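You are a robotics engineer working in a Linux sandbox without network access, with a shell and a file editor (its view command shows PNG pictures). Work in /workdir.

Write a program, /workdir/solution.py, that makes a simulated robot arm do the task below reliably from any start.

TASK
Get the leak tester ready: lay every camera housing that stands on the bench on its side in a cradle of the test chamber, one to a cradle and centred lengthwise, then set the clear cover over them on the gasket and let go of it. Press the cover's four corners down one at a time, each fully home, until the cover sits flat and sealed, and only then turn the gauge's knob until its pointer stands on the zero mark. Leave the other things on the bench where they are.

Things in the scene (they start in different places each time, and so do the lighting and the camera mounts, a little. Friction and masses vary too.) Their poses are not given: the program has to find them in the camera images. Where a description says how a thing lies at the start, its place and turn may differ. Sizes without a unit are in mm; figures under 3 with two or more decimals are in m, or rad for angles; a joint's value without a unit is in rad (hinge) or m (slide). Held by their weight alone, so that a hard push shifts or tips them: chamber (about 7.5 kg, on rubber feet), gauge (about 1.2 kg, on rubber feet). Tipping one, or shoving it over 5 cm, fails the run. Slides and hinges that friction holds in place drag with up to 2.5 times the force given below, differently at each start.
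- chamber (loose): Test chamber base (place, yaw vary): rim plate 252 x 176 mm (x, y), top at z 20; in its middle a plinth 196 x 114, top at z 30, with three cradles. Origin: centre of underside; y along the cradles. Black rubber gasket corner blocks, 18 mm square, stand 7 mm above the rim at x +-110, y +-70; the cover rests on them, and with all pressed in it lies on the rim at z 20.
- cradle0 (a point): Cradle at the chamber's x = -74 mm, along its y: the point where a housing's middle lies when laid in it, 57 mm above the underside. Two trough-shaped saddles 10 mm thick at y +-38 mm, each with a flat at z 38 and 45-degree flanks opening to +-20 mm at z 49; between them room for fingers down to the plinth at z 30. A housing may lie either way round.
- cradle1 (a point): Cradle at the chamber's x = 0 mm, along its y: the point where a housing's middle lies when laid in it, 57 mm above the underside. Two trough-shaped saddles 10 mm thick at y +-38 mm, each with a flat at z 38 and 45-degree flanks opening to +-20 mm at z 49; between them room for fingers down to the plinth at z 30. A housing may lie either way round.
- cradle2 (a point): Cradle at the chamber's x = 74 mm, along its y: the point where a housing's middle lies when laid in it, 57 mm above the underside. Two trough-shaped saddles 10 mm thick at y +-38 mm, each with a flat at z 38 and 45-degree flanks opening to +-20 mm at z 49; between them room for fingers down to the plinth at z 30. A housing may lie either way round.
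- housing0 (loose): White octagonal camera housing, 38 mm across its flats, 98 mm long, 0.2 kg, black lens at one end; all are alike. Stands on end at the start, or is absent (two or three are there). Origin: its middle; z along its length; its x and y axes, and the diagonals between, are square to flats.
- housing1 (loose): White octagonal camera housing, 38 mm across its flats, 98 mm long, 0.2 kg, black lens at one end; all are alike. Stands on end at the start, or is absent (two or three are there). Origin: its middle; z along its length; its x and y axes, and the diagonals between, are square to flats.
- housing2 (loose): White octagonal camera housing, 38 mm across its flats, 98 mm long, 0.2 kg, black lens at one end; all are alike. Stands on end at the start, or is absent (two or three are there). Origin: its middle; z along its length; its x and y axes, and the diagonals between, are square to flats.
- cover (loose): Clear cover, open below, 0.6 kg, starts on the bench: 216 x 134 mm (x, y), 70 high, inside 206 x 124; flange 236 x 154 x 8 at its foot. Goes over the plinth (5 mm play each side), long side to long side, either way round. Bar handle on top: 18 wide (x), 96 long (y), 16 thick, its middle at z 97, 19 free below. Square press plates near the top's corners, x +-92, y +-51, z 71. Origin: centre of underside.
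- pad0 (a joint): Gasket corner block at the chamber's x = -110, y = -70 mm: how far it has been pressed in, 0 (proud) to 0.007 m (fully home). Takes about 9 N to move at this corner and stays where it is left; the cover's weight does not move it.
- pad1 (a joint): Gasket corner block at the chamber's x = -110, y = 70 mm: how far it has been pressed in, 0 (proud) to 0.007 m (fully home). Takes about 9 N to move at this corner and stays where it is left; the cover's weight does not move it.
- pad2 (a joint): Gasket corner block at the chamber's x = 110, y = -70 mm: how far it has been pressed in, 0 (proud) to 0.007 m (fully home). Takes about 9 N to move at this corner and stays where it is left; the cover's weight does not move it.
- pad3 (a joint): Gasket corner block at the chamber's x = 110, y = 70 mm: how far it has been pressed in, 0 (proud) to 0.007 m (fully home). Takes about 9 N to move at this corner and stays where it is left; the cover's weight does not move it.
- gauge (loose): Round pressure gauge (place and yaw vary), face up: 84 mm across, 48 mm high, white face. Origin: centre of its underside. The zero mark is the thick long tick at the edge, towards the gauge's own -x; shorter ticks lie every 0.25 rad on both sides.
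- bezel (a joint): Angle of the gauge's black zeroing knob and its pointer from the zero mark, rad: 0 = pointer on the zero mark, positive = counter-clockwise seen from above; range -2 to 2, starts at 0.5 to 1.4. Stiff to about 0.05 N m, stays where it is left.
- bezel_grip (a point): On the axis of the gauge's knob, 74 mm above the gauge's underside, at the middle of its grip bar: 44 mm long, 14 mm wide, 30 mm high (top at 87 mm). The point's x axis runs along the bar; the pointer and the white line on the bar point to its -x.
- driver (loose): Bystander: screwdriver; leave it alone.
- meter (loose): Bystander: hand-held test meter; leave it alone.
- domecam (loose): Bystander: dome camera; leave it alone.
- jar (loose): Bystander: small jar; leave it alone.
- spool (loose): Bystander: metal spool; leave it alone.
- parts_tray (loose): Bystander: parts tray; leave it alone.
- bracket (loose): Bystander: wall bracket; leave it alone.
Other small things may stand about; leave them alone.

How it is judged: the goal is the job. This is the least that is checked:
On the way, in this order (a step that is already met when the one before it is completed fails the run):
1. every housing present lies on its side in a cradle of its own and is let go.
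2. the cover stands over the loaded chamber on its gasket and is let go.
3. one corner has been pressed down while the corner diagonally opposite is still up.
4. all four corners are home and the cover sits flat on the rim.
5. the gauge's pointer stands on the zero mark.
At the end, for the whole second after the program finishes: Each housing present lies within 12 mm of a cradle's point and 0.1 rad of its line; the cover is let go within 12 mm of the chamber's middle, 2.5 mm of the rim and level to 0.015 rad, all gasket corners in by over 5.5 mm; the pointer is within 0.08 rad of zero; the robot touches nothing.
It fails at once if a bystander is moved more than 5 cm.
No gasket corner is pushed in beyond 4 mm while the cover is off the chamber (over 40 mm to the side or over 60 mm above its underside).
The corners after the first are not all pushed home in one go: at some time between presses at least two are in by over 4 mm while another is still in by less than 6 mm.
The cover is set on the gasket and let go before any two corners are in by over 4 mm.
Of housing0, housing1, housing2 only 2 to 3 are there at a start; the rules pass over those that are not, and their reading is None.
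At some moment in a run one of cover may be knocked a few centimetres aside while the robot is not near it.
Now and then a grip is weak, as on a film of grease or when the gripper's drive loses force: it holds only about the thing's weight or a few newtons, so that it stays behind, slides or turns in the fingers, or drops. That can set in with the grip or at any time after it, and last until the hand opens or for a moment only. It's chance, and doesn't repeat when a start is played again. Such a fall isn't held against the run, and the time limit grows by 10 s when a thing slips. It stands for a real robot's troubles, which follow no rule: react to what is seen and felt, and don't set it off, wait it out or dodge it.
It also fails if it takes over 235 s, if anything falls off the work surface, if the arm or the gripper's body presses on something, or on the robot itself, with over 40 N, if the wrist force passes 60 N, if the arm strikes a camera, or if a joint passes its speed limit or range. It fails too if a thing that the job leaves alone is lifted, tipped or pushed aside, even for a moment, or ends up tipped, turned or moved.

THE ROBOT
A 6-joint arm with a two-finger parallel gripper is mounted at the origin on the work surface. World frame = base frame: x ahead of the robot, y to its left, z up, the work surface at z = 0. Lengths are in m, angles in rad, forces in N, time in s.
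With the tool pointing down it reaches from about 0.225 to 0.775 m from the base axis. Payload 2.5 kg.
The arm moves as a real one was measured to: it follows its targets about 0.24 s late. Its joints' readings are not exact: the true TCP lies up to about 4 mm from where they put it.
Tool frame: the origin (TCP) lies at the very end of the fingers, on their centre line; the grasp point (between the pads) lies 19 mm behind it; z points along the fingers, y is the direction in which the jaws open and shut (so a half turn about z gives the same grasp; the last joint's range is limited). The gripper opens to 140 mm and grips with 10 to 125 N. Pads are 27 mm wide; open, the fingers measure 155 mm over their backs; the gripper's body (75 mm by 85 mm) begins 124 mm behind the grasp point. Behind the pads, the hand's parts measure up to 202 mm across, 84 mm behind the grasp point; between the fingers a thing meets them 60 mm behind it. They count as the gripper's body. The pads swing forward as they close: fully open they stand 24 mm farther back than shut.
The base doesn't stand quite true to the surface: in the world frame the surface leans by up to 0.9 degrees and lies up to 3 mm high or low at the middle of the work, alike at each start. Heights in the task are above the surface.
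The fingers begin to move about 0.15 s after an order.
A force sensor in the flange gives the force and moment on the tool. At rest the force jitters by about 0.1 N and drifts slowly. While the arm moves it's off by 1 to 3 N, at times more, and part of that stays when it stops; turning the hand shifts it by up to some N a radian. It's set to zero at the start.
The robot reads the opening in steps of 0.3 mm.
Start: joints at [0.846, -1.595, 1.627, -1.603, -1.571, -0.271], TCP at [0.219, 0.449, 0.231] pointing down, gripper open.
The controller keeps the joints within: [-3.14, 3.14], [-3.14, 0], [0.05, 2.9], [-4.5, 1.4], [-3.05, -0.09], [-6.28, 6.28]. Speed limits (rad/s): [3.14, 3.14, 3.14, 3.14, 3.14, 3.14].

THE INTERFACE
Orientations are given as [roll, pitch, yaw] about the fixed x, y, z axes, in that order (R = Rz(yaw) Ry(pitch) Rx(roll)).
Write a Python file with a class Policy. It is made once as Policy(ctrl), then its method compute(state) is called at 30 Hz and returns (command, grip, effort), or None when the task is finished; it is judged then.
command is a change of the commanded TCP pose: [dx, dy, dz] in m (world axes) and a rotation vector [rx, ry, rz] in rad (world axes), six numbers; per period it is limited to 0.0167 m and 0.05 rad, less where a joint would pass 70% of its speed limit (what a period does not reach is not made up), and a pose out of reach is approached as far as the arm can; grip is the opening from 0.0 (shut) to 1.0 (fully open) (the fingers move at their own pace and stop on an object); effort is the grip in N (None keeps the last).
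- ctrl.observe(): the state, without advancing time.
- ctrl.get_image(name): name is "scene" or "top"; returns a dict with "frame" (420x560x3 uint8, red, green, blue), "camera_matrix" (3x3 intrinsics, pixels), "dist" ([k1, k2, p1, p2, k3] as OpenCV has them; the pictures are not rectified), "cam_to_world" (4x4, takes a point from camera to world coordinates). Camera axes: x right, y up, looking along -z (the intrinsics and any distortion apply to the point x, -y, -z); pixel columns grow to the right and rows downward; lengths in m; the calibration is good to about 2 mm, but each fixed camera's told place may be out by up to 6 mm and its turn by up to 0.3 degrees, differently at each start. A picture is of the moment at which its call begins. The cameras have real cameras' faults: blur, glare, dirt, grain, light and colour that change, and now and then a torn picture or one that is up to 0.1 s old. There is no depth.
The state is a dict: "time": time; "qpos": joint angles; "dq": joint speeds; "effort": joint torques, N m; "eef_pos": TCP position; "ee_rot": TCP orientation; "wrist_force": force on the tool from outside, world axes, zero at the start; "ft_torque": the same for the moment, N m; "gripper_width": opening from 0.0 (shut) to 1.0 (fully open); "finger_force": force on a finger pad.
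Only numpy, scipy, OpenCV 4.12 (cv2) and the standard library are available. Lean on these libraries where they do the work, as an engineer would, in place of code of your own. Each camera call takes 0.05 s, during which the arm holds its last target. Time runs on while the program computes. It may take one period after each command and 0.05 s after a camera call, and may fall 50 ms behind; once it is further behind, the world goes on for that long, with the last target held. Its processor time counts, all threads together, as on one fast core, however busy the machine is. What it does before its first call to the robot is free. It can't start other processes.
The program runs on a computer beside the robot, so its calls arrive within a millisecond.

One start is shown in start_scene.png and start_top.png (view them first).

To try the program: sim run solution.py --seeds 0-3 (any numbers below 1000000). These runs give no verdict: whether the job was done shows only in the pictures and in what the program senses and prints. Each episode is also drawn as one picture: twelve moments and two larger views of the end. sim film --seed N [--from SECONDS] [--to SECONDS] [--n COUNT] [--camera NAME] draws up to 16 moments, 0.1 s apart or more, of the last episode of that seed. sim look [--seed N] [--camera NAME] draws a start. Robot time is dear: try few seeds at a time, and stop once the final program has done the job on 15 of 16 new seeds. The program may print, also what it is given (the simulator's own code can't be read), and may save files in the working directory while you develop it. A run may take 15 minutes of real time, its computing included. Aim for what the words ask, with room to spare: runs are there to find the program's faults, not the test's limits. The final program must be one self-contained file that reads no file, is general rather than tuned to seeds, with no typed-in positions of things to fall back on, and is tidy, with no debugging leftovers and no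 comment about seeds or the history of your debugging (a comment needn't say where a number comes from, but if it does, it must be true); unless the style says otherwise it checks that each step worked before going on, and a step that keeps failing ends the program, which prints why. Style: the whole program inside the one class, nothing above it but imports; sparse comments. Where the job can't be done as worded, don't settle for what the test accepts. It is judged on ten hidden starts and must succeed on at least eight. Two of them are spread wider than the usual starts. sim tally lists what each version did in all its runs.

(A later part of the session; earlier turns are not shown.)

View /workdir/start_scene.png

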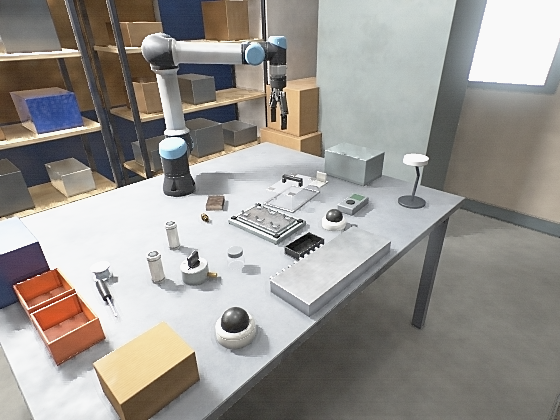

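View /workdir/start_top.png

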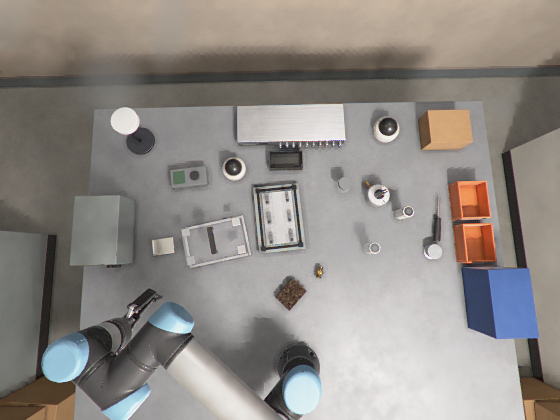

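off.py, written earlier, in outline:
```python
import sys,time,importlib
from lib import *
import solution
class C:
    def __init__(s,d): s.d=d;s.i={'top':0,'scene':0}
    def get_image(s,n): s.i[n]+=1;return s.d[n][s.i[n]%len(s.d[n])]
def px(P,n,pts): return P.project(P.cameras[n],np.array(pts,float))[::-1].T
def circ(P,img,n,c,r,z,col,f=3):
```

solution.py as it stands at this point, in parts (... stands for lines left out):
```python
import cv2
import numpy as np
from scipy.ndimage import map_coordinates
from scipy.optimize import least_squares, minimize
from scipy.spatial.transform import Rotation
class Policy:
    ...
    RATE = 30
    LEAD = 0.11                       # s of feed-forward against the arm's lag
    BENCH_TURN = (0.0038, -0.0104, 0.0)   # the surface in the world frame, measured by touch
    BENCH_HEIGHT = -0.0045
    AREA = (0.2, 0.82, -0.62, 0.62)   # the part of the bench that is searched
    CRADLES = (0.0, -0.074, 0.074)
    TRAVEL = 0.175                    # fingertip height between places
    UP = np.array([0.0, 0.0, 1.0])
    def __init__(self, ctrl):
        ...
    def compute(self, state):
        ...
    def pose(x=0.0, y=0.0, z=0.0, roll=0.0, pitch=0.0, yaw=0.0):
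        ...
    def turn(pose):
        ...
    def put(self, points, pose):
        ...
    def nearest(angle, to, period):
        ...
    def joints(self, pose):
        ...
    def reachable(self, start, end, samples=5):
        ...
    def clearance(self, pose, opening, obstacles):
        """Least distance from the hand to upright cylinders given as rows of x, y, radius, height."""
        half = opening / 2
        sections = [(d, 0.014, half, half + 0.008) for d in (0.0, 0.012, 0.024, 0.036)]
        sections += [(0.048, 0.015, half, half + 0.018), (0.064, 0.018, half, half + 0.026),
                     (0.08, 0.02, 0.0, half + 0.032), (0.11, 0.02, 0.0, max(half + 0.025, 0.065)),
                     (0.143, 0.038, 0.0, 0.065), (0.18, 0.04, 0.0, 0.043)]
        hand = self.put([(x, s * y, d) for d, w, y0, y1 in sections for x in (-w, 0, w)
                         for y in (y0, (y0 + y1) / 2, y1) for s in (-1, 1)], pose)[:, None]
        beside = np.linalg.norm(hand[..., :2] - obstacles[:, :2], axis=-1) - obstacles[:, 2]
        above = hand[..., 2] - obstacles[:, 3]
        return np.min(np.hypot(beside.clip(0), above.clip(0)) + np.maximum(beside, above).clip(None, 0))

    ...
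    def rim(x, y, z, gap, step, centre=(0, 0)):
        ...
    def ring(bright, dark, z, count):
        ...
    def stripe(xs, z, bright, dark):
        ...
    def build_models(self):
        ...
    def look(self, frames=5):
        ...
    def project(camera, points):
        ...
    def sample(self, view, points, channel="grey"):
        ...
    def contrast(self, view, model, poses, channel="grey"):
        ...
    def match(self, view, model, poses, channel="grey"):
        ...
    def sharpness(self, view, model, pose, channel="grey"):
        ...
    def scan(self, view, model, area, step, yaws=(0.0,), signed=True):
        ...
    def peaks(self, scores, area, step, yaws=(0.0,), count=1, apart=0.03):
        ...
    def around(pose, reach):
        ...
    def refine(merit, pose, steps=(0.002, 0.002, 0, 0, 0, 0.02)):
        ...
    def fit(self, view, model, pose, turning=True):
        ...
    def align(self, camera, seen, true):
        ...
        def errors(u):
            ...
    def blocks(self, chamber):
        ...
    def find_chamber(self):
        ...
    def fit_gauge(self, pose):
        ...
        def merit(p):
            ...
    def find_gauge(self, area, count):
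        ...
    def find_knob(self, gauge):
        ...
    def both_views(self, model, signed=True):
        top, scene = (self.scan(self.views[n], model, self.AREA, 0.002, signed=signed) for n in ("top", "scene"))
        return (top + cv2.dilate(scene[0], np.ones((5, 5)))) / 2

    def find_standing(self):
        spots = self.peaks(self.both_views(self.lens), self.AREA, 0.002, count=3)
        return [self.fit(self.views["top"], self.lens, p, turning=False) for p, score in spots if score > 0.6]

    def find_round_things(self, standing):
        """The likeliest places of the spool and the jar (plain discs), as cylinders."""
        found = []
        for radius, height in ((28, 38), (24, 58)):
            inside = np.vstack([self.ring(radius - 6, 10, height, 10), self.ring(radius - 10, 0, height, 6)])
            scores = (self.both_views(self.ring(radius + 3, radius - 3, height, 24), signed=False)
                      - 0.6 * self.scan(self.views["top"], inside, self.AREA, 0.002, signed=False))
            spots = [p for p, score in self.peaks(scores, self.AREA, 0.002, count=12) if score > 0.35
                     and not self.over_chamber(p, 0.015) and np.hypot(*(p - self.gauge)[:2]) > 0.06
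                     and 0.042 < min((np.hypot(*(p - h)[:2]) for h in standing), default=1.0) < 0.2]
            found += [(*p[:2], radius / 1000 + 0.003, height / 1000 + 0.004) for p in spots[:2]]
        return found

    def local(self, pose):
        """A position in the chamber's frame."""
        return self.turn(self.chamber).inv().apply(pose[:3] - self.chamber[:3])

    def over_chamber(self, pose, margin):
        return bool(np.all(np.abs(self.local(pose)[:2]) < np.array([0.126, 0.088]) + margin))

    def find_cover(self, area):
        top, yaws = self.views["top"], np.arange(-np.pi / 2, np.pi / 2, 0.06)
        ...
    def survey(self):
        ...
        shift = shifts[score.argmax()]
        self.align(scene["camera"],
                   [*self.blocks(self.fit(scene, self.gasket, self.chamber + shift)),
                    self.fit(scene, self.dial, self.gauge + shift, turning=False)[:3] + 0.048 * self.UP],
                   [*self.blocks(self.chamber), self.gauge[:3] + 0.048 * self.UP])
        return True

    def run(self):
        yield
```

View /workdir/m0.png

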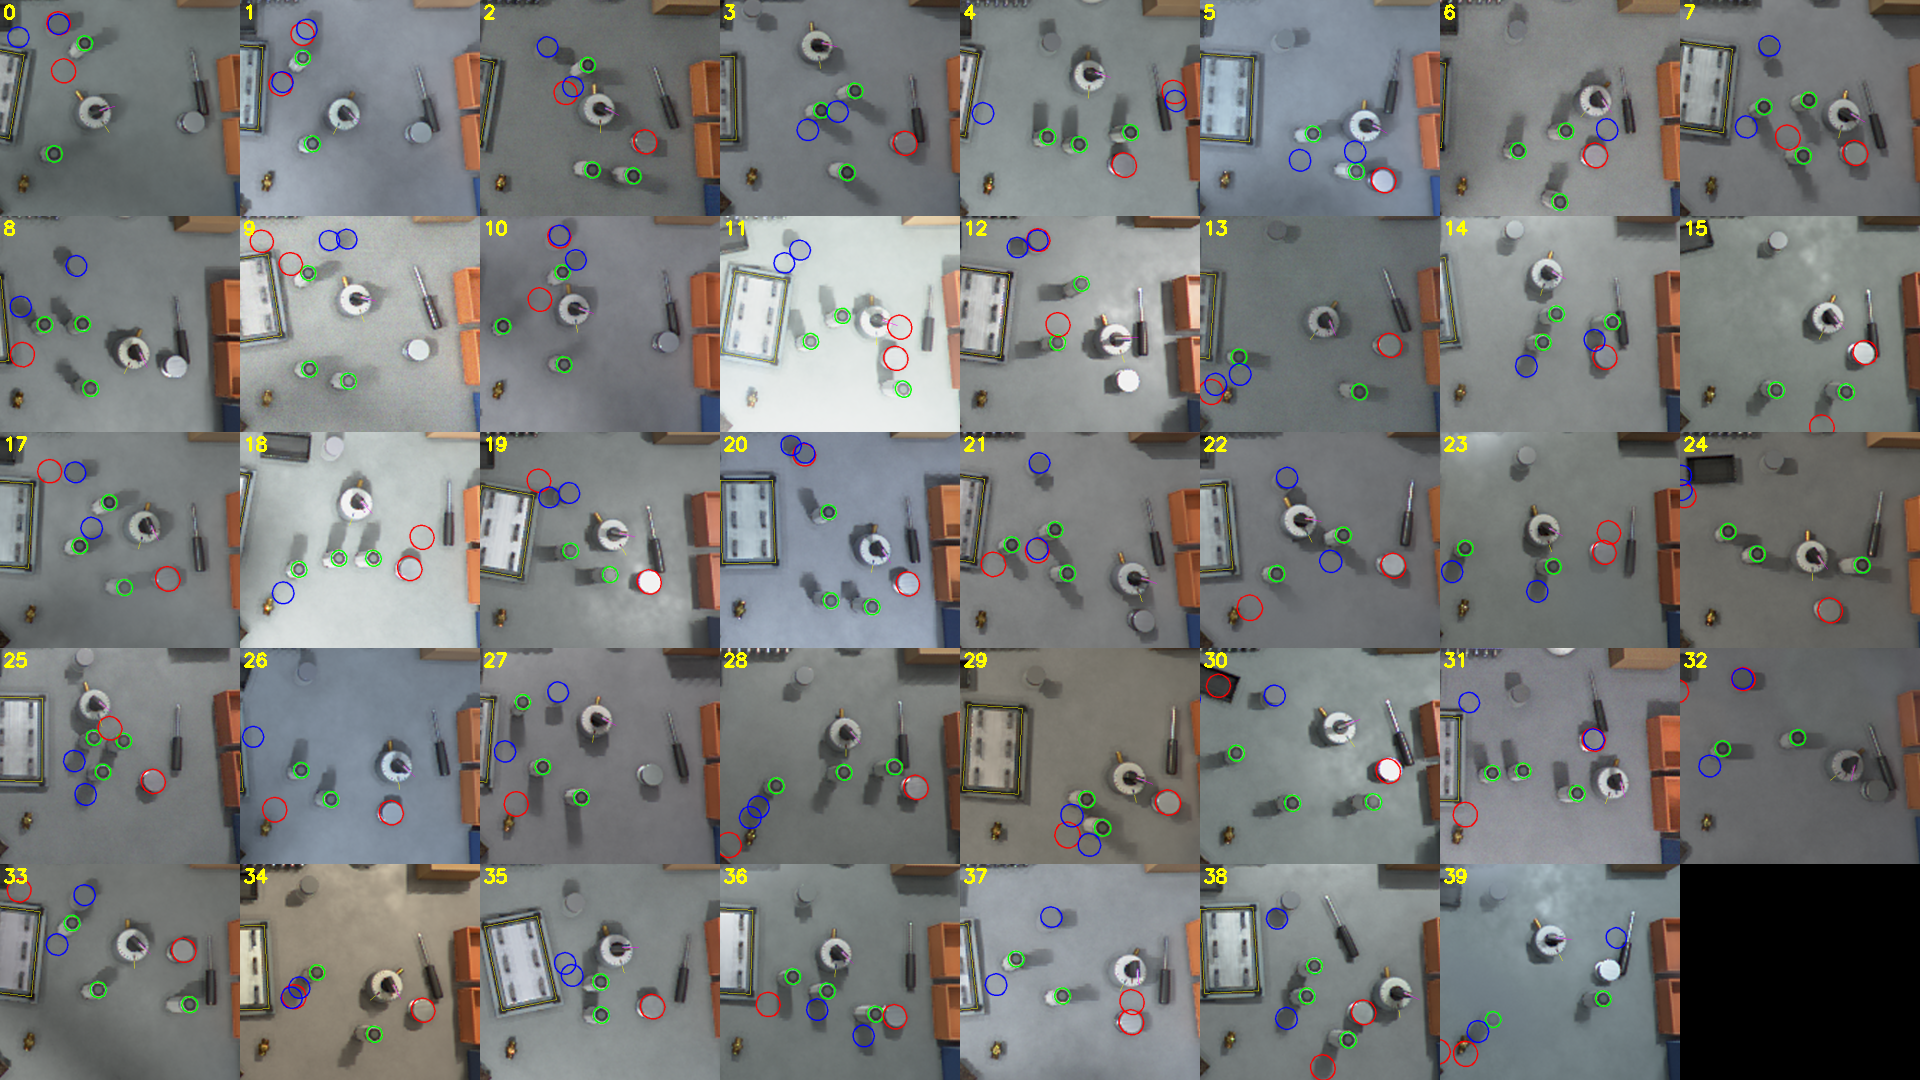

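```bash
cd /workdir; python3 - <<'E'
s=open('solution.py').read()
s=s[:s.index('\n    def run(self):')]
a=s.index('    def find_round_things');b=s.index('    def local')
s=s[:a]+'''    def find_round_things(self, standing):
        """The likeliest places of the spool and the jar (plain discs), as obstacles."""
        found = []
        for radius, height in ((28, 38), (24, 58)):
            edge = self.ring(radius + 3, radius - 3, height, 24)
            inside = np.vstack([self.ring(radius - 6, 10, height, 10), self.ring(radius - 10, 0, height, 6)])
            top, scene = (self.scan(view, edge, self.AREA, 0.002, signed=False)
                          - 0.5 * self.scan(view, inside, self.AREA, 0.002, signed=False) for view in self.views.values())
            scores = np.sqrt(top.clip(0) * cv2.dilate(scene[0], np.ones((3, 3))).clip(0))
            spots = [(p, score) for p, score in self.peaks(scores, self.AREA, 0.002, count=15) if score > 0.3
                     and not self.over_chamber(p, 0.015) and np.hypot(*(p - self.gauge)[:2]) > 0.06
                     and all(np.hypot(*(p - h)[:2]) > 0.042 for h in standing)]
            found += [(*p[:2], radius / 1000 + 0.003, height / 1000 + 0.004, min(1.0, (score / 0.6) ** 4))
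                      for p, score in spots]
        return found

'''+s[b:]
s=s.replace('''"""Least distance from the hand to upright cylinders given as rows of x, y, radius, height."""''','''"""The hand's distance from each obstacle: an upright cylinder, as x, y, radius, height, weight."""''')
s=s.replace("np.maximum(beside, above).clip(None, 0))","np.maximum(beside, above).clip(None, 0), axis=0)")
s+='''
    # ---- motion

    def rotation(self, pose):
        return self.bench * self.turn(pose) * Rotation.from_euler("x", np.pi)

    def tip(self):
        return self.bench.inv().apply(self.state["eef_pos"] - self.origin)

    def force(self):
        return self.bench.inv().apply(self.state["wrist_force"])

    def width(self):
        return 0.14 * self.state["gripper_width"]

    def measured(self):
        turn = self.bench.inv() * Rotation.from_euler("xyz", self.state["ee_rot"]) * Rotation.from_euler("x", -np.pi)
        pose, q = np.r_[self.tip(), turn.as_euler("xyz")], self.state["qpos"]
        pose[5] = self.nearest(pose[5], q[0] - q[5], 2 * np.pi)
        return pose

    def step(self, pose):
        previous, self.target = self.target, pose.copy()
        return np.r_[self.bench.apply(pose[:3] - previous[:3]),
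                     (self.rotation(pose) * self.rotation(previous).inv()).as_rotvec()]

    def wait(self, seconds):
        """Holds still; returns the mean wrist force."""
        forces = []
        for _ in range(round(seconds * self.RATE)):
            yield np.zeros(6)
            forces.append(self.force())
        return np.mean(forces, axis=0)

    def go(self, goal, speed=0.38, within=0.003):
        """A smooth, straight move that ends with the fingertips `within` of the goal."""
        start, change = self.target, goal - self.target
        length, angle = np.linalg.norm(change[:3]), np.linalg.norm(change[3:])
        sweep = 8 * np.nan_to_num(np.abs(np.diff([self.joints(p) for p in np.linspace(start, goal, 9)], axis=0))).max()
        time = max(1.5 * length / speed, 1.5 * angle / 1.2, 1.5 * sweep / 1.7, 2 * np.sqrt(length), np.sqrt(angle), 0.25)
        for u in np.linspace(0, 1, round(time * self.RATE) + 1)[1:]:
            yield self.step(start + change * (u * u * (3 - 2 * u) + self.LEAD / time * 6 * u * (1 - u)))
        for count in range(60):
            error = self.measured() - goal
            if np.linalg.norm(error[:3]) < within and np.linalg.norm(error[3:]) < 5 * within:
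                return
            if count == 30:   # part of a command was cut off by a limit
                self.target = self.measured()
            yield self.step(self.target + np.clip(goal - self.target, -0.004, 0.004))
        raise RuntimeError("the arm does not reach its target")

    def at_height(self, z, pose=None):
        pose = (self.target if pose is None else pose).copy()
        pose[2] = z
        return pose

    def travel(self, goal, height=TRAVEL, **options):
        """Goes up, across and stops over the goal."""
        if self.target[2] < height - 0.001:
            yield from self.go(self.at_height(height), within=0.012)
        yield from self.go(self.at_height(height, goal), **options)

    def creep(self, direction, distance, speed, force=4.0, zero=None):
        """Moves until something pushes back; returns where the fingertips were then, or None."""
        if zero is None:
            zero = yield from self.wait(0.2)
        start, stride = self.target, np.r_[direction, 0, 0, 0]
        for count in range(1, round((distance / speed + 0.25) * self.RATE)):
            yield self.step(start + stride * min(speed * (count / self.RATE + min(count / 60, self.LEAD)), distance))
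            if (zero - self.force()) @ direction > force:
                contact = self.tip()
                yield self.step(start + stride * ((contact - start[:3]) @ direction - 0.002))
                yield from self.wait(0.1)
                yield self.step(self.target + stride * 0.0017)
                return contact
        return None

    def fingers(self, opening, effort=None, pace=0.25):
        """Opens or shuts the hand and waits until the fingers have stopped."""
        self.effort = effort or self.effort
        self.opening, widths = self.width(), []
        while self.opening != opening:
            gap = opening - self.opening
            self.opening = opening if abs(gap) < pace / self.RATE else self.opening + np.sign(gap) * pace / self.RATE
            yield np.zeros(6)
            widths.append(self.width())
            if gap < 0 and self.width() - self.opening > 0.25 * pace + 0.006:
                self.opening = opening
        while len(widths) < 8 or (np.ptp(widths[-5:]) > 0.0004 and len(widths) < 90):
            yield np.zeros(6)
            widths.append(self.width())

    def grip(self, size, effort):
        """Shuts the hand on a thing; tells if it is held firmly. A limp grip is taken anew."""
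        for _ in range(2):
            yield from self.fingers(0.0, effort, pace=0.06)
            if not size - 0.004 < self.width() < size + 0.006:
                return False
            if self.state["finger_force"] > 0.3 * effort:
                return True
            yield from self.fingers(size + 0.02)
        return False

    def carry(self, motion, size):
        """Runs a motion while a thing stays in the hand; stops and tells if it is lost."""
        for command in motion:
            yield command
            if self.width() < size - 0.006:
                yield from self.wait(0.3)
                return False
        return True

    def hand_yaw(self, yaw):
        """Of the two hand yaws that give one grasp, the one nearer the hand's, kept off the wrist's limits."""
        return self.nearest(yaw, np.clip(self.target[5], -1.5, 1.5), np.pi)

    def stand_back(self, y=0.0):
        """Draws the arm out of both cameras' way and looks."""
        yield from self.travel(self.pose(0.27, y, yaw=self.target[5]), within=0.01)
        self.look()

    # ---- the job

    def run(self):
        self.target = self.measured()
        try:
            yield from self.get_bearings()
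            yield from self.load_housings()
            yield from self.set_cover()
            yield from self.seal()
            yield from self.zero_gauge()
            print("Done: the leak tester is ready.")
        except RuntimeError as reason:
            print(f"Stopped: {reason}.")
        yield from self.wait(0.2)

    def get_bearings(self):
        for _ in range(3):
            if self.survey():
                break
            yield from self.stand_back()
        else:
            raise RuntimeError("the chamber or the gauge cannot be found")
        seen = self.blocks(self.chamber)
        yield from self.feel_chamber()
        for camera in self.cameras.values():
            self.align(camera, seen, self.blocks(self.chamber))
        self.gauge = self.find_gauge(self.around(self.gauge, 0.03), 1)
        self.standing = self.find_standing()
        self.count = len(self.standing)
        self.round_things = self.find_round_things(self.standing)
        if self.gauge is None or self.count < 2:
            raise RuntimeError("the gauge or the housings cannot be made out")

    def feel_chamber(self):
        """Finds the chamber by touch: its plinth, a saddle's inner face and the end of an outer saddle."""
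        along, across, _ = self.turn(self.chamber).as_matrix().T
        if along @ self.chamber[:3] < 0:
            along = -along
        yaw, self.opening = self.hand_yaw(self.chamber[5]), 0.0

        def spot(offset, z):
            return np.r_[self.chamber[:3] + offset + z * self.UP, 0, 0, yaw]

        def touch(direction, distance, speed):
            contact = yield from self.creep(direction, distance, speed)
            if contact is None:
                raise RuntimeError("the chamber is not where it was seen")
            return contact - self.chamber[:3]

        yield from self.travel(spot(0, 0))
        yield from self.go(spot(0, 0.036), within=0.0005)
        rise = (yield from touch(-self.UP, 0.012, 0.006))[2] - 0.0298
        yield from self.go(spot(0, 0.035 + rise))
        yield from self.go(spot(0.012 * across, 0.035 + rise), within=0.0005)
        self.chamber[:3] += across * ((yield from touch(across, 0.028, 0.012)) @ across - 0.026)
        yield from self.go(spot(0.02 * across, 0.035 + rise))
        outside = 0.038 * across - 0.124 * along
        yield from self.travel(spot(outside, 0), 0.07)
        yield from self.go(spot(outside, 0.038 + rise), within=0.0005)
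        self.chamber[:3] += along * ((yield from touch(along, 0.028, 0.012)) @ along + 0.1096)
        yield from self.go(self.target - np.r_[0.005 * along, 0, 0, 0])
        self.origin = self.origin + rise * self.UP
        self.target[2] -= rise

    def obstacles(self, housings):
        cradles = self.put([(x, y, 0) for x in self.CRADLES for y in (-0.035, 0, 0.035)], self.chamber)
        rim = self.put([(x, y, 0) for x in np.linspace(-0.1, 0.1, 5) for y in (-0.06, 0.06)], self.chamber)
        return np.array([(*self.gauge[:2], 0.044, 0.05, 1), (*self.gauge[:2], 0.024, 0.089, 1), *self.round_things,
                         *[(*h[:2], 0.022, 0.1, 1) for h in housings],
                         *[(*p[:2], 0.025, 0.078, 0.5) for p in cradles], *[(*p[:2], 0.032, 0.028, 0.5) for p in rim]])

    def plan_standing(self, standing):
        """The most open way to take any standing housing with the hand leaning by 45 degrees."""
        plans = []
        for housing in standing:
            obstacles = self.obstacles([h for h in standing if h is not housing])
            for heading in np.arange(0, 2 * np.pi, np.pi / 18):
                yaw = self.hand_yaw(heading)
                pitch = np.pi / 4 * np.cos(yaw - heading)
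                grasp = self.pose(*housing[:2], 0.052, 0, pitch, yaw)
                grasp[:3] = self.put([0, 0, -0.012], grasp)
                yaw = self.nearest(self.chamber[5] + np.pi / 2, yaw, np.pi)
                lay = self.pose(*self.chamber[:2], self.TRAVEL, 0, -pitch, yaw)
                over = self.at_height(self.TRAVEL, grasp)
                if self.reachable(grasp, over, 2) and self.reachable(over, lay):
                    crowding = obstacles[:, 4] @ ((0.025 - self.clearance(grasp, 0.066, obstacles)).clip(0) / 0.01) ** 2
                    swing = np.abs(self.joints(lay) - self.joints(over)).max()
                    plans.append((crowding + 0.1 * swing, grasp, housing[:3] + 0.049 * self.UP, lay))
        if not plans:
            raise RuntimeError("a housing is out of reach")
        return min(plans, key=lambda plan: plan[0])[1:]

    def move_housing(self, grasp, middle, lay, cradle):
        """Takes a housing whose middle is at `middle` and lays it down with the hand turned as `lay`."""
        self.opening = 0.066
        yield from self.travel(grasp)
        yield from self.go(grasp, speed=0.2, within=0.001)
        if not (yield from self.grip(0.038, 30.0)):
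            yield from self.fingers(0.066)
            return
        offset = (self.turn(lay) * self.turn(grasp).inv()).apply(middle - grasp[:3])
        lay[:3] = self.put([cradle, 0, 0.057], self.chamber) - offset
        if not (yield from self.carry(self.travel(lay), 0.038)):
            return
        yield from self.go(self.at_height(lay[2] + 0.05), within=0.001)
        self.look()
        zero = yield from self.wait(0.2)
        if (yield from self.creep(-self.UP, 0.042, 0.04, zero=zero)) is None:
            c = yield from self.creep(-self.UP, 0.014, 0.008, 5.0, zero)
            print('lay', None if c is None else c[2] - lay[2], self.width())
        yield from self.fingers(0.058, pace=0.08)

    def load_housings(self):
        for cradle in self.CRADLES[:self.count]:
            yield from self.move_housing(*self.plan_standing(self.standing), cradle)
            yield from self.stand_back()
            self.standing = self.find_standing()

    def set_cover(self):
        cover, score = self.find_cover(self.AREA)
        grasp = self.pose(*cover[:2], 0.08, yaw=self.hand_yaw(cover[5] + np.pi / 2))
        self.opening = 0.06
        yield from self.travel(grasp)
        yield from self.go(self.at_height(0.125))
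        self.look()
        yield from self.go(grasp, speed=0.1, within=0.001)
        ok = yield from self.grip(0.018, 40.0)
        lay = self.pose(*self.chamber[:2], 0.107, yaw=self.nearest(self.chamber[5] + np.pi / 2, grasp[5], np.pi))
        yield from self.travel(lay, 0.185, speed=0.25, within=0.001)
        self.look()
        zero = yield from self.wait(0.2)
        if (yield from self.creep(-self.UP, 0.07, 0.04, zero=zero)) is None:
            c = yield from self.creep(-self.UP, 0.014, 0.007, 7.0, zero)
            print('cover', None if c is None else c[2] - lay[2], self.width())
        yield from self.fingers(0.05, pace=0.08)
        yield from self.stand_back()
        p = self.fit(self.views["top"], self.lid, self.at_height(0.027, self.chamber))
        print('cover at', self.local(p), p[5] - self.chamber[5], self.match(self.views["top"], self.lid, p))

    def press(self, corner):
        """Pushes one corner's plate down to a firm stop; returns the plate's height there."""
        plate = np.r_[self.put([*(corner * (0.092, 0.051)), 0.108], self.chamber), 0, 0, self.hand_yaw(self.chamber[5])]
        yield from self.travel(plate, 0.148)
        yield from self.go(plate, within=0.001)
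        zero = yield from self.wait(0.2)
        load = 0.0
        while load < 35.0 and self.tip()[2] > 0.086:
            speed = np.interp(load, (0, 33), (0.009, 0.002)) if self.tip()[2] < 0.098 else 0.012
            yield self.step(self.at_height(self.target[2] - speed / self.RATE))
            load = (self.force() - zero)[2]
            if np.linalg.norm(self.force()) > 48.0:
                break
        height = self.tip()[2]
        yield self.step(self.at_height(height + 0.003))
        return height

    def seal(self):
        self.opening = 0.0
        for corner in self.corners:
            print('press', (yield from self.press(corner)))

    def zero_gauge(self):
        yield from self.stand_back()
        for _ in range(4):
            self.gauge = self.find_gauge(self.around(self.gauge, 0.04), 1)
            angle = self.find_knob(self.gauge)
            print('gauge', self.gauge, angle)
            if _ == 1: return
            grasp = self.pose(*self.gauge[:2], 0.064, yaw=self.hand_yaw(self.gauge[5] + angle))
            self.opening = 0.05
            yield from self.travel(grasp)
            yield from self.go(grasp, speed=0.15, within=0.001)
            yield from self.grip(0.014, 25.0)
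            yield from self.go(grasp - self.pose(yaw=angle), within=0.0008)
            print(self.width(), self.force())
            yield from self.fingers(0.05, pace=0.08)
            yield from self.stand_back()
'''
open('solution.py','w').write(s)
E
cat > dbg.py <<'E'
import sys;sys.path.insert(0,'/workdir')
import numpy as np,pickle,os,copy,traceback
np.set_printoptions(precision=4,suppress=True,linewidth=200)
_ns={};exec(compile(open('/workdir/solution.py').read(),'solution.py','exec'),_ns)
class Cam:
    def __init__(s,c): s.c=c;s.buf={'top':[],'scene':[]}
    def get_image(s,n):
        i=s.c.get_image(n);s.buf[n].append(i);return i
    def observe(s): return s.c.observe()
class Policy(_ns['Policy']):
    def __init__(s,c):
        super().__init__(Cam(c));s.log=[];s.looks=[]
    def look(s,*a):
        r=super().look(*a);b=s.ctrl.buf;s.ctrl.buf={'top':[],'scene':[]}
        s.looks.append(dict(b,t=s.state['time'],target=s.target.copy(),width=s.width(),cameras=copy.deepcopy(s.cameras),chamber=copy.copy(getattr(s,'chamber',None)),who=sys._getframe(1).f_code.co_name));return r
    def fault(s): pass
    def compute(s,st):
        try: r=super().compute(st)
        except Exception: print(traceback.format_exc());r=None
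        g=s.job;names=[]
        while g is not None and hasattr(g,'gi_code'): names.append(g.gi_code.co_name);g=g.gi_yieldfrom
        s.names=names
        s.log.append(dict(st,target=s.target.copy(),tip=s.tip(),names=names,opening=s.opening))
        if r is None:
            n=len(os.listdir('/workdir/runs'));print('saved',n,'t',st['time'])
            pickle.dump(dict(log=s.log,looks=s.looks,chamber=s.chamber,cameras=s.cameras,gauge=s.gauge),open('/workdir/runs/r%03d.pkl'%n,'wb'))
        return r
E
mkdir -p runs; python3 - <<'E'
from off import *
P=solution.Policy(None);P.state=load(0)['st'];m=P.measured();print(m,P.joints(m),P.state['qpos'])
for s in SEEDS:
    d=load(s);P=solution.Policy(C(d));P.state=d['st'];P.target=P.measured();P.survey();H=P.find_standing();P.round_things=P.find_round_things(H);o=[];t=time.time()
    while H:
        g,m,l=P.plan_standing(H);H=[h for h in H if np.hypot(*(h[:2]-m[:2]))>.001];ob=P.obstacles(H);c=P.clearance(g,.066,ob);o.append((round(c[ob[:,4]>.4].min()*1000),round(g[5],1),round(g[4],1)));P.target=l
    print(s,[tuple(map(float,x)) for x in o],round(time.time()-t,2),np.array([r for r in P.round_things if r[4]>.2 and r[1]<-.1])[:,[0,1,4]].round(2).tolist())
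E
sim run dbg.py --seeds 0
```

```text
[0.222 0.45  0.232 0.008 0.008 1.117] [ 0.841 -1.583  1.612 -1.59  -1.566 -0.276] [ 0.846 -1.595  1.627 -1.604 -1.571 -0.271]
0 [(50.0, 1.0, -0.8), (27.0, 1.2, -0.8)] 0.09 [[0.48, -0.52, 1.0], [0.55, -0.56, 0.22], [0.58, -0.61, 0.21], [0.53, -0.61, 0.21], [0.74, -0.18, 1.0], [0.56, -0.54, 0.74]]
1 [(32.0, 0.0, -0.8), (35.0, 0.9, 0.8)] 0.09 [[0.45, -0.48, 1.0], [0.71, -0.19, 0.45], [0.5, -0.5, 0.31], [0.72, -0.19, 1.0], [0.47, -0.49, 0.55], [0.53, -0.59, 0.33]]
2 [(36.0, 0.5, 0.8), (31.0, 1.4, 0.8), (28.0, 0.9, 0.8)] 0.18 [[0.44, -0.46, 1.0], [0.67, -0.26, 0.27], [0.68, -0.21, 0.85], [0.52, -0.53, 0.55], [0.54, -0.6, 0.43], [0.43, -0.49, 0.42]]
3 [(49.0, 1.4, 0.8), (45.0, 1.6, 0.8), (56.0, 2.6, 0.8)] 0.19 [[0.42, -0.48, 1.0], [0.48, -0.5, 0.25], [0.8, -0.18, 0.56], [0.81, -0.14, 0.5], [0.73, -0.13, 0.42], [0.5, -0.31, 0.34]]
4 [(38.0, 0.3, 0.8), (32.0, 1.7, 0.8), (97.0, 1.7, 0.8)] 0.19 [[0.7, -0.25, 1.0], [0.61, -0.6, 0.34]]
5 [(49.0, 1.6, 0.8), (34.0, 1.6, 0.8)] 0.1 [[0.32, -0.48, 1.0], [0.35, -0.44, 0.36], [0.68, -0.25, 0.96], [0.53, -0.49, 0.33]]
6 [(71.0, 1.7, 0.8), (44.0, 1.6, 0.8), (68.0, 0.5, 0.8)] 0.19 [[0.41, -0.42, 1.0], [0.54, -0.5, 0.27], [0.73, -0.23, 0.65]]
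7 [(29.0, 1.6, 0.8), (21.0, 0.3, 0.8), (28.0, 2.4, -0.8)] 0.2 [[0.42, -0.45, 1.0], [0.47, -0.47, 0.52], [0.51, -0.48, 0.23], [0.48, -0.17, 0.22], [0.68, -0.23, 1.0], [0.63, -0.24, 0.35], [0.45, -0.41, 0.31], [0.48, -0.17, 0.27]]
8 [(27.0, 0.9, 0.8), (25.0, 1.2, -0.8), (25.0, 1.2, -0.8)] 0.2 [[0.43, -0.5, 0.67], [0.48, -0.5, 0.25], [0.68, -0.23, 0.71], [0.48, -0.33, 0.43]]
9 [(52.0, 1.6, -0.8), (47.0, 1.6, -0.8), (28.0, 1.7, 0.8)] 0.18 [[0.45, -0.48, 1.0], [0.74, -0.26, 1.0], [0.74, -0.31, 0.7], [0.54, -0.55, 0.36]]
10 [(30.0, 2.1, 0.8), (27.0, 0.5, 0.8), (14.0, 0.7, 0.8)] 0.18 [[0.47, -0.53, 1.0], [0.51, -0.54, 0.29], [0.74, -0.24, 1.0], [0.54, -0.56, 0.37]]
11 [(25.0, 0.7, -0.8), (36.0, 1.7, 0.8), (34.0, -0.2, -0.8)] 0.2 [[0.42, -0.46, 1.0], [0.71, -0.22, 1.0], [0.53, -0.6, 0.6], [0.57, -0.37, 0.36], [0.62, -0.6, 0.32]]
12 [(46.0, 1.7, 0.8), (41.0, 1.7, 0.8)] 0.1 [[0.38, -0.45, 1.0], [0.47, -0.49, 0.32], [0.46, -0.2, 0.32], [0.74, -0.23, 1.0], [0.72, -0.18, 0.39], [0.55, -0.47, 0.3], [0.36, -0.59, 0.29]]
13 [(67.0, 1.4, 0.8), (36.0, 1.2, -0.8)] 0.09 [[0.46, -0.51, 1.0], [0.76, -0.22, 1.0], [0.53, -0.53, 0.29]]
14 [(18.0, 0.2, 0.8), (24.0, 2.4, -0.8), (16.0, 0.3, 0.8)] 0.19 [[0.43, -0.45, 0.99], [0.47, -0.48, 0.26], [0.75, -0.22, 1.0], [0.4, -0.24, 0.72], [0.47, -0.46, 0.51]]
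15 [(33.0, 1.6, 0.8), (112.0, 0.3, 0.8)] 0.09 [[0.44, -0.47, 1.0], [0.73, -0.26, 1.0], [0.81, -0.12, 0.39], [0.53, -0.59, 0.3]]
17 [(39.0, 1.7, 0.8), (79.0, 1.6, 0.8), (22.0, 1.9, 0.8)] 0.19 [[0.42, -0.43, 1.0], [0.61, -0.33, 0.23], [0.68, -0.19, 1.0]]
18 [(34.0, 0.7, 0.8), (39.0, 1.9, 0.8), (57.0, 1.7, 0.8)] 0.2 [[0.44, -0.44, 1.0], [0.8, -0.1, 0.31], [0.77, -0.1, 0.28], [0.81, -0.16, 0.21], [0.79, -0.25, 0.9], [0.8, -0.14, 0.77], [0.75, -0.25, 0.68], [0.8, -0.17, 0.42], [0.79, -0.21, 0.38], [0.46, -0.44, 0.34]]
19 [(40.0, 0.0, -0.8), (16.0, 1.7, -0.8)] 0.11 [[0.43, -0.46, 1.0], [0.48, -0.47, 0.24], [0.65, -0.26, 0.8], [0.51, -0.47, 0.54], [0.5, -0.2, 0.42], [0.47, -0.48, 0.41]]
20 [(30.0, 1.6, -0.8), (49.0, 0.9, 0.8), (36.0, 0.7, 0.8)] 0.2 [[0.39, -0.53, 1.0], [0.58, -0.61, 0.26], [0.54, -0.61, 0.25], [0.73, -0.26, 1.0], [0.53, -0.61, 0.57], [0.62, -0.6, 0.55], [0.59, -0.6, 0.43], [0.47, -0.56, 0.37], [0.46, -0.5, 0.36]]
21 [(39.0, 1.0, -0.8), (56.0, 1.2, -0.8), (45.0, 1.4, -0.8)] 0.19 [[0.32, -0.49, 1.0], [0.73, -0.24, 1.0], [0.53, -0.59, 0.25]]
22 [(31.0, 1.4, -0.8), (49.0, 1.4, -0.8)] 0.09 [[0.45, -0.49, 1.0], [0.66, -0.23, 0.61]]
23 [(31.0, 0.9, 0.8), (10.0, 0.0, 0.8)] 0.09 [[0.48, -0.46, 1.0], [0.73, -0.25, 1.0], [0.38, -0.27, 0.64]]
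24 [(53.0, 0.9, 0.8), (80.0, 1.9, 0.8), (44.0, 1.2, -0.8)] 0.19 [[0.35, -0.38, 0.52], [0.73, -0.24, 0.61], [0.76, -0.12, 0.42]]
25 [(-9.0, 0.2, -0.8), (5.0, 1.4, 0.8), (1.0, 2.8, 0.8)] 0.19 [[0.42, -0.42, 1.0], [0.56, -0.31, 0.21], [0.75, -0.25, 1.0], [0.48, -0.3, 0.47], [0.55, -0.3, 0.27], [0.57, -0.24, 0.25]]
26 [(45.0, 1.0, 0.8), (99.0, 0.9, 0.8)] 0.09 [[0.37, -0.41, 1.0], [0.53, -0.6, 0.38], [0.73, -0.19, 0.83], [0.53, -0.6, 0.48]]
27 [(41.0, 1.9, 0.8), (86.0, 0.7, 0.8), (15.0, 1.4, 0.8)] 0.18 [[0.47, -0.46, 1.0], [0.67, -0.21, 1.0], [0.53, -0.6, 0.32], [0.62, -0.16, 0.31]]
28 [(77.0, 0.7, 0.8), (27.0, 0.5, 0.8), (42.0, 0.0, -0.8)] 0.19 [[0.46, -0.51, 1.0], [0.74, -0.22, 1.0]]
29 [(27.0, 0.9, 0.8), (58.0, 1.4, 0.8)] 0.09 [[0.39, -0.51, 1.0], [0.42, -0.47, 0.26], [0.72, -0.2, 1.0], [0.68, -0.23, 0.51], [0.55, -0.59, 0.36], [0.48, -0.52, 0.26], [0.62, -0.59, 0.23]]
30 [(46.0, 2.1, 0.8), (124.0, 0.7, 0.8), (43.0, 2.8, 0.8)] 0.2 [[0.48, -0.5, 1.0], [0.53, -0.59, 0.27], [0.54, -0.52, 1.0], [0.67, -0.22, 0.6], [0.47, -0.45, 0.48], [0.36, -0.61, 0.38], [0.59, -0.54, 0.37], [0.53, -0.6, 0.35], [0.61, -0.58, 0.33]]
31 [(27.0, 0.5, -0.8), (28.0, 1.2, -0.8), (8.0, 2.8, -0.8)] 0.21 [[0.59, -0.45, 1.0], [0.71, -0.25, 1.0], [0.54, -0.18, 0.44]]
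32 [(43.0, 1.9, 0.8), (65.0, 2.1, 0.8)] 0.1 [[0.4, -0.51, 1.0], [0.45, -0.52, 0.31], [0.69, -0.18, 1.0]]
33 [(49.0, 1.4, 0.8), (51.0, 1.7, 0.8), (21.0, 1.0, -0.8)] 0.21 [[0.57, -0.48, 1.0], [0.7, -0.22, 1.0], [0.58, -0.48, 0.48]]
34 [(47.0, 1.4, 0.8), (15.0, 2.3, -0.8)] 0.11 [[0.43, -0.5, 1.0], [0.77, -0.21, 0.26], [0.76, -0.21, 1.0], [0.51, -0.52, 0.52], [0.48, -0.18, 0.52], [0.72, -0.18, 0.4], [0.6, -0.6, 0.39], [0.54, -0.55, 0.39]]
35 [(25.0, 0.5, -0.8), (24.0, 0.0, -0.8)] 0.1 [[0.43, -0.44, 1.0], [0.7, -0.26, 1.0]]
36 [(19.0, 1.6, 0.8), (-9.0, 1.9, -0.8), (17.0, 0.7, -0.8)] 0.2 [[0.41, -0.5, 1.0], [0.52, -0.27, 0.2], [0.62, -0.61, 0.51], [0.55, -0.6, 0.48], [0.5, -0.27, 0.44], [0.37, -0.4, 0.42], [0.42, -0.29, 0.34], [0.47, -0.24, 0.26]]
37 [(36.0, 1.9, 0.8), (51.0, 1.4, -0.8)] 0.1 [[0.4, -0.43, 1.0], [0.66, -0.24, 1.0]]
38 [(27.0, 1.9, -0.8), (40.0, 3.0, -0.8), (69.0, 1.6, -0.8)] 0.19 [[0.4, -0.42, 0.9], [0.69, -0.24, 0.92], [0.64, -0.2, 0.54], [0.8, -0.1, 0.3]]
39 [(98.0, 0.7, 0.8), (24.0, 3.0, 0.8)] 0.1 [[0.52, -0.48, 0.84], [0.7, -0.17, 0.33], [0.73, -0.19, 0.64], [0.5, -0.44, 0.45], [0.59, -0.5, 0.28]]
seed 0: stopped at 87.29 s: the program stopped with an error, or used up its computing time (87.29 s, 0.76 s of it while the program computed)
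  peaks (forces smoothed over 0.04 s; joint_speed as a share of its limit): {'wrist_N': 43.19, 'joint_speed': 0.53}
  printed:
    Traceback (most recent call last):
      File "/workdir/dbg.py", line 26, in compute
        pickle.dump(dict(log=s.log,looks=s.looks,chamber=s.chamber,cameras=s.cameras,gauge=s.gauge),open('/workdir/runs/r%03d.pkl'%n,'wb'))
        ~~~~~~~~~~~^^^^^^^^^^^^^^^^^^^^^^^^^^^^^^^^^^^^^^^^^^^^^^^^^^^^^^^^^^^^^^^^^^^^^^^^^^^^^^^^^^^^^^^^^^^^^^^^^^^^^^^^^^^^^^^^^^^^^^^^
    OSError: [Errno 27] File too large
    lay -0.0014741227931238526 0.037008
    lay -0.0001473784900495878 0.036751
    cover -1.9468725537249987e-05 0.016191
    cover at [0.0001 0.0017 0.027 ] -0.0015829657206647418 0.9004258
    press 0.09036688076549931
    press 0.08958312309484534
    press 0.08936509256241644
    press 0.08926148140763941
    gauge [ 0.5081 -0.2677  0.      0.      0.      0.5706] 1.360000000000003
    0.01285 [ 6.0393 -2.5326 -1.8758]
    gauge [ 0.5067 -0.2679  0.      0.      0.      0.5427] 0.010000000000001563
    Done: the leak tester is ready.
    saved 0 t 87.2917
seed 0 drawn, picture: /workdir/pics/film_44_0.png
1 run
```

View /workdir/pics/film_44_0.png

```bash
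cd /workdir; ls -la runs; rm runs/*; python3 - <<'E'
s=open('dbg.py').read()
s=s.replace("s.looks.append(dict(b,","b={n:[dict(b[n][0],frame=np.rint(sum(i['frame'].astype(np.float32) for i in b[n])/len(b[n])).astype(np.uint8))] for n in b}\n        s.looks.append(dict(b,")
s=s.replace("pickle.dump(dict(log=s.log,looks=s.looks,","os.mkdir('/workdir/runs/%03d'%n)\n            for i,l in enumerate(s.looks): pickle.dump(l,open('/workdir/runs/%03d/l%02d.pkl'%(n,i),'wb'))\n            pickle.dump(dict(log=s.log,").replace("'/workdir/runs/r%03d.pkl'%n","'/workdir/runs/%03d/log.pkl'%n")
open('dbg.py','w').write(s)
E
sim run dbg.py --seeds 11; sim run dbg.py --seeds 25;  sim run dbg.py --seeds 36
```

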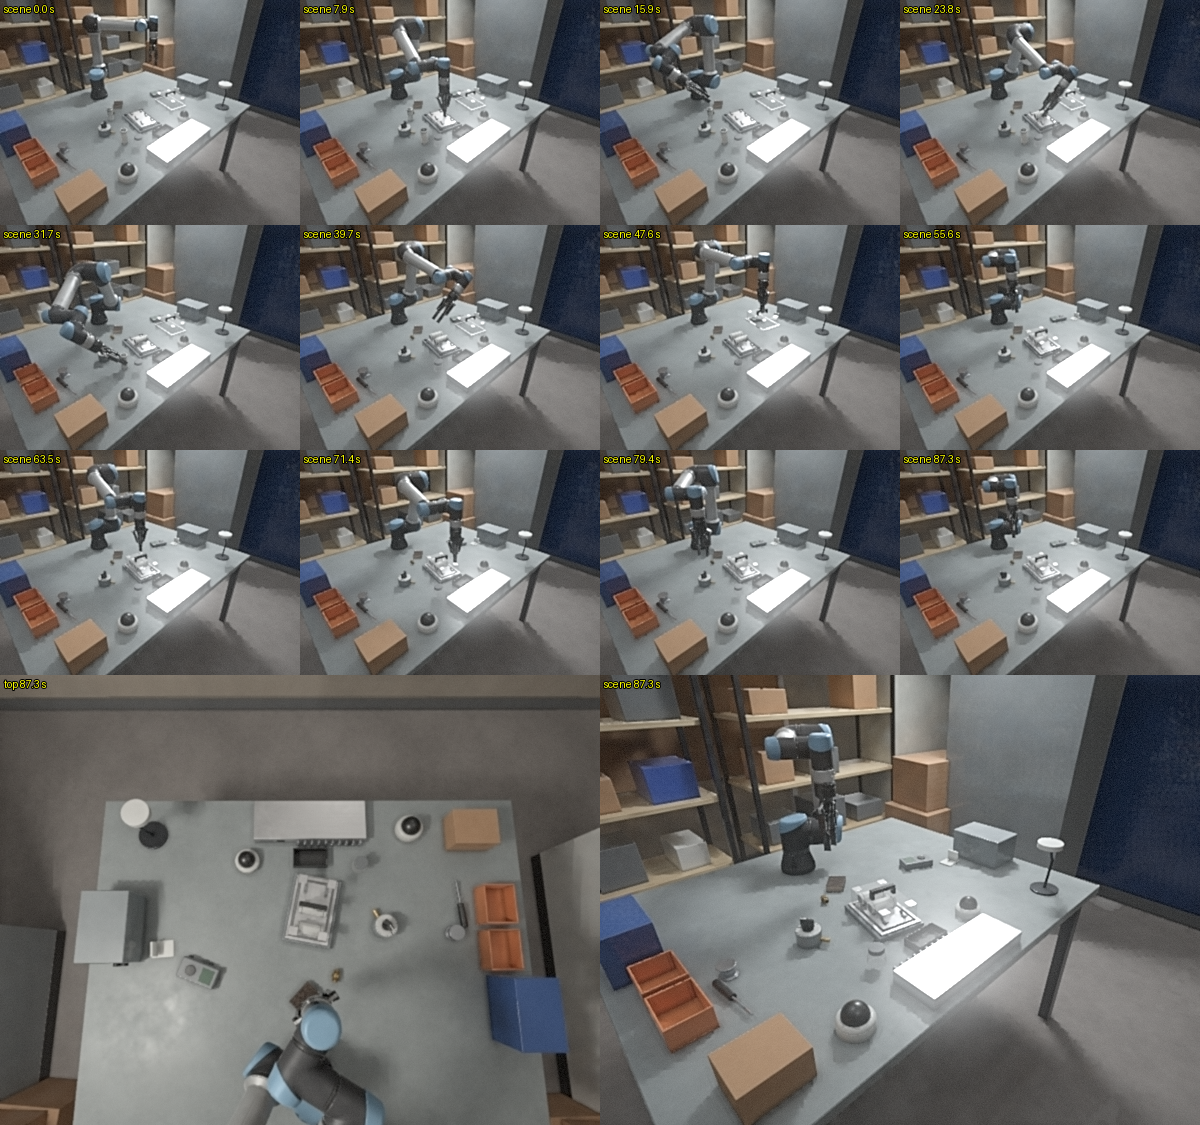

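```text
total 65544
drwxr-xr-x 2 agent agent     4096 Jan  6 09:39 .
drwxr-xr-x 5 agent agent     4096 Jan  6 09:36 ..
-rw-r--r-- 1 agent agent 67108864 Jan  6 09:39 r000.pkl
seed 11: ran (105.01 s, 0.94 s of it while the program computed)
  peaks (forces smoothed over 0.04 s; joint_speed as a share of its limit): {'wrist_N': 42.32, 'joint_speed': 0.52}
  printed:
    lay -0.00017625804226258784 0.038807
    lay -0.00015914062967437026 0.03855
    lay -0.0011517245669139184 0.039064
    cover 0.00010133335128677257 0.016191
    cover at [-0.      0.0027  0.027 ] 0.00167969707591345 0.8712664
    press 0.09034612390840395
    press 0.08967500606562813
    press 0.08946726201715473
    press 0.08931231155600258
    gauge [ 0.5262 -0.4098  0.      0.      0.     -0.0593] 1.2400000000000029
    0.01285 [-0.8293 -0.8676  1.345 ]
    gauge [ 0.5259 -0.4107  0.      0.      0.     -0.0946] 0.010000000000001563
    Done: the leak tester is ready.
    saved 0 t 103.6333
seed 11 drawn, picture: /workdir/pics/film_45_11.png
1 run
seed 25: ran (103.17 s, 0.97 s of it while the program computed)
  peaks (forces smoothed over 0.04 s; joint_speed as a share of its limit): {'wrist_N': 42.38, 'joint_speed': 0.53}
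  printed:
    lay -0.002271498634651363 0.038293
    lay -0.001682868104358845 0.039321
    lay 0.0002927721523849347 0.039064
    cover 0.00022066052406495562 0.016191
    cover at [0.0005 0.0048 0.027 ] 0.003940798034680483 0.9069331
    press 0.09025763631520499
    press 0.08962383998252427
    press 0.08935315651802372
    press 0.08929218035665921
    gauge [ 0.6275 -0.275   0.      0.      0.      0.2353] 0.5800000000000023
    0.01285 [ 1.4196 -1.6334 -0.7231]
    gauge [ 0.6272 -0.2748  0.      0.      0.      0.2257] 0.10000000000000187
    Done: the leak tester is ready.
    saved 1 t 101.7917
seed 25 drawn, picture: /workdir/pics/film_46_25.png
1 run
seed 36: ran (108.58 s, 0.95 s of it while the program computed)
  peaks (forces smoothed over 0.04 s; joint_speed as a share of its limit): {'wrist_N': 39.29, 'joint_speed': 0.4}
  printed:
    lay 0.00010805995820006159 0.039064
    lay 0.0002957833362609019 0.037008
    lay -0.001447202730107497 0.037008
    cover -7.18393669374845e-05 0.016191
    cover at [0.0001 0.0006 0.027 ] 0.0033973152437874257 0.9295972
    press 0.09036969297410896
    press 0.08966766935341153
    press 0.08950429254447397
    press 0.08930146935571409
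    gauge [ 0.5692 -0.3418  0.      0.      0.     -0.093 ] 0.8500000000000023
    0.01285 [-2.3625 -0.1195  1.5667]
    gauge [ 0.5693 -0.3418  0.      0.      0.     -0.0912] 0.07000000000000206
    Done: the leak tester is ready.
    saved 2 t 107.2083
seed 36 drawn, picture: /workdir/pics/film_47_36.png
1 run
```

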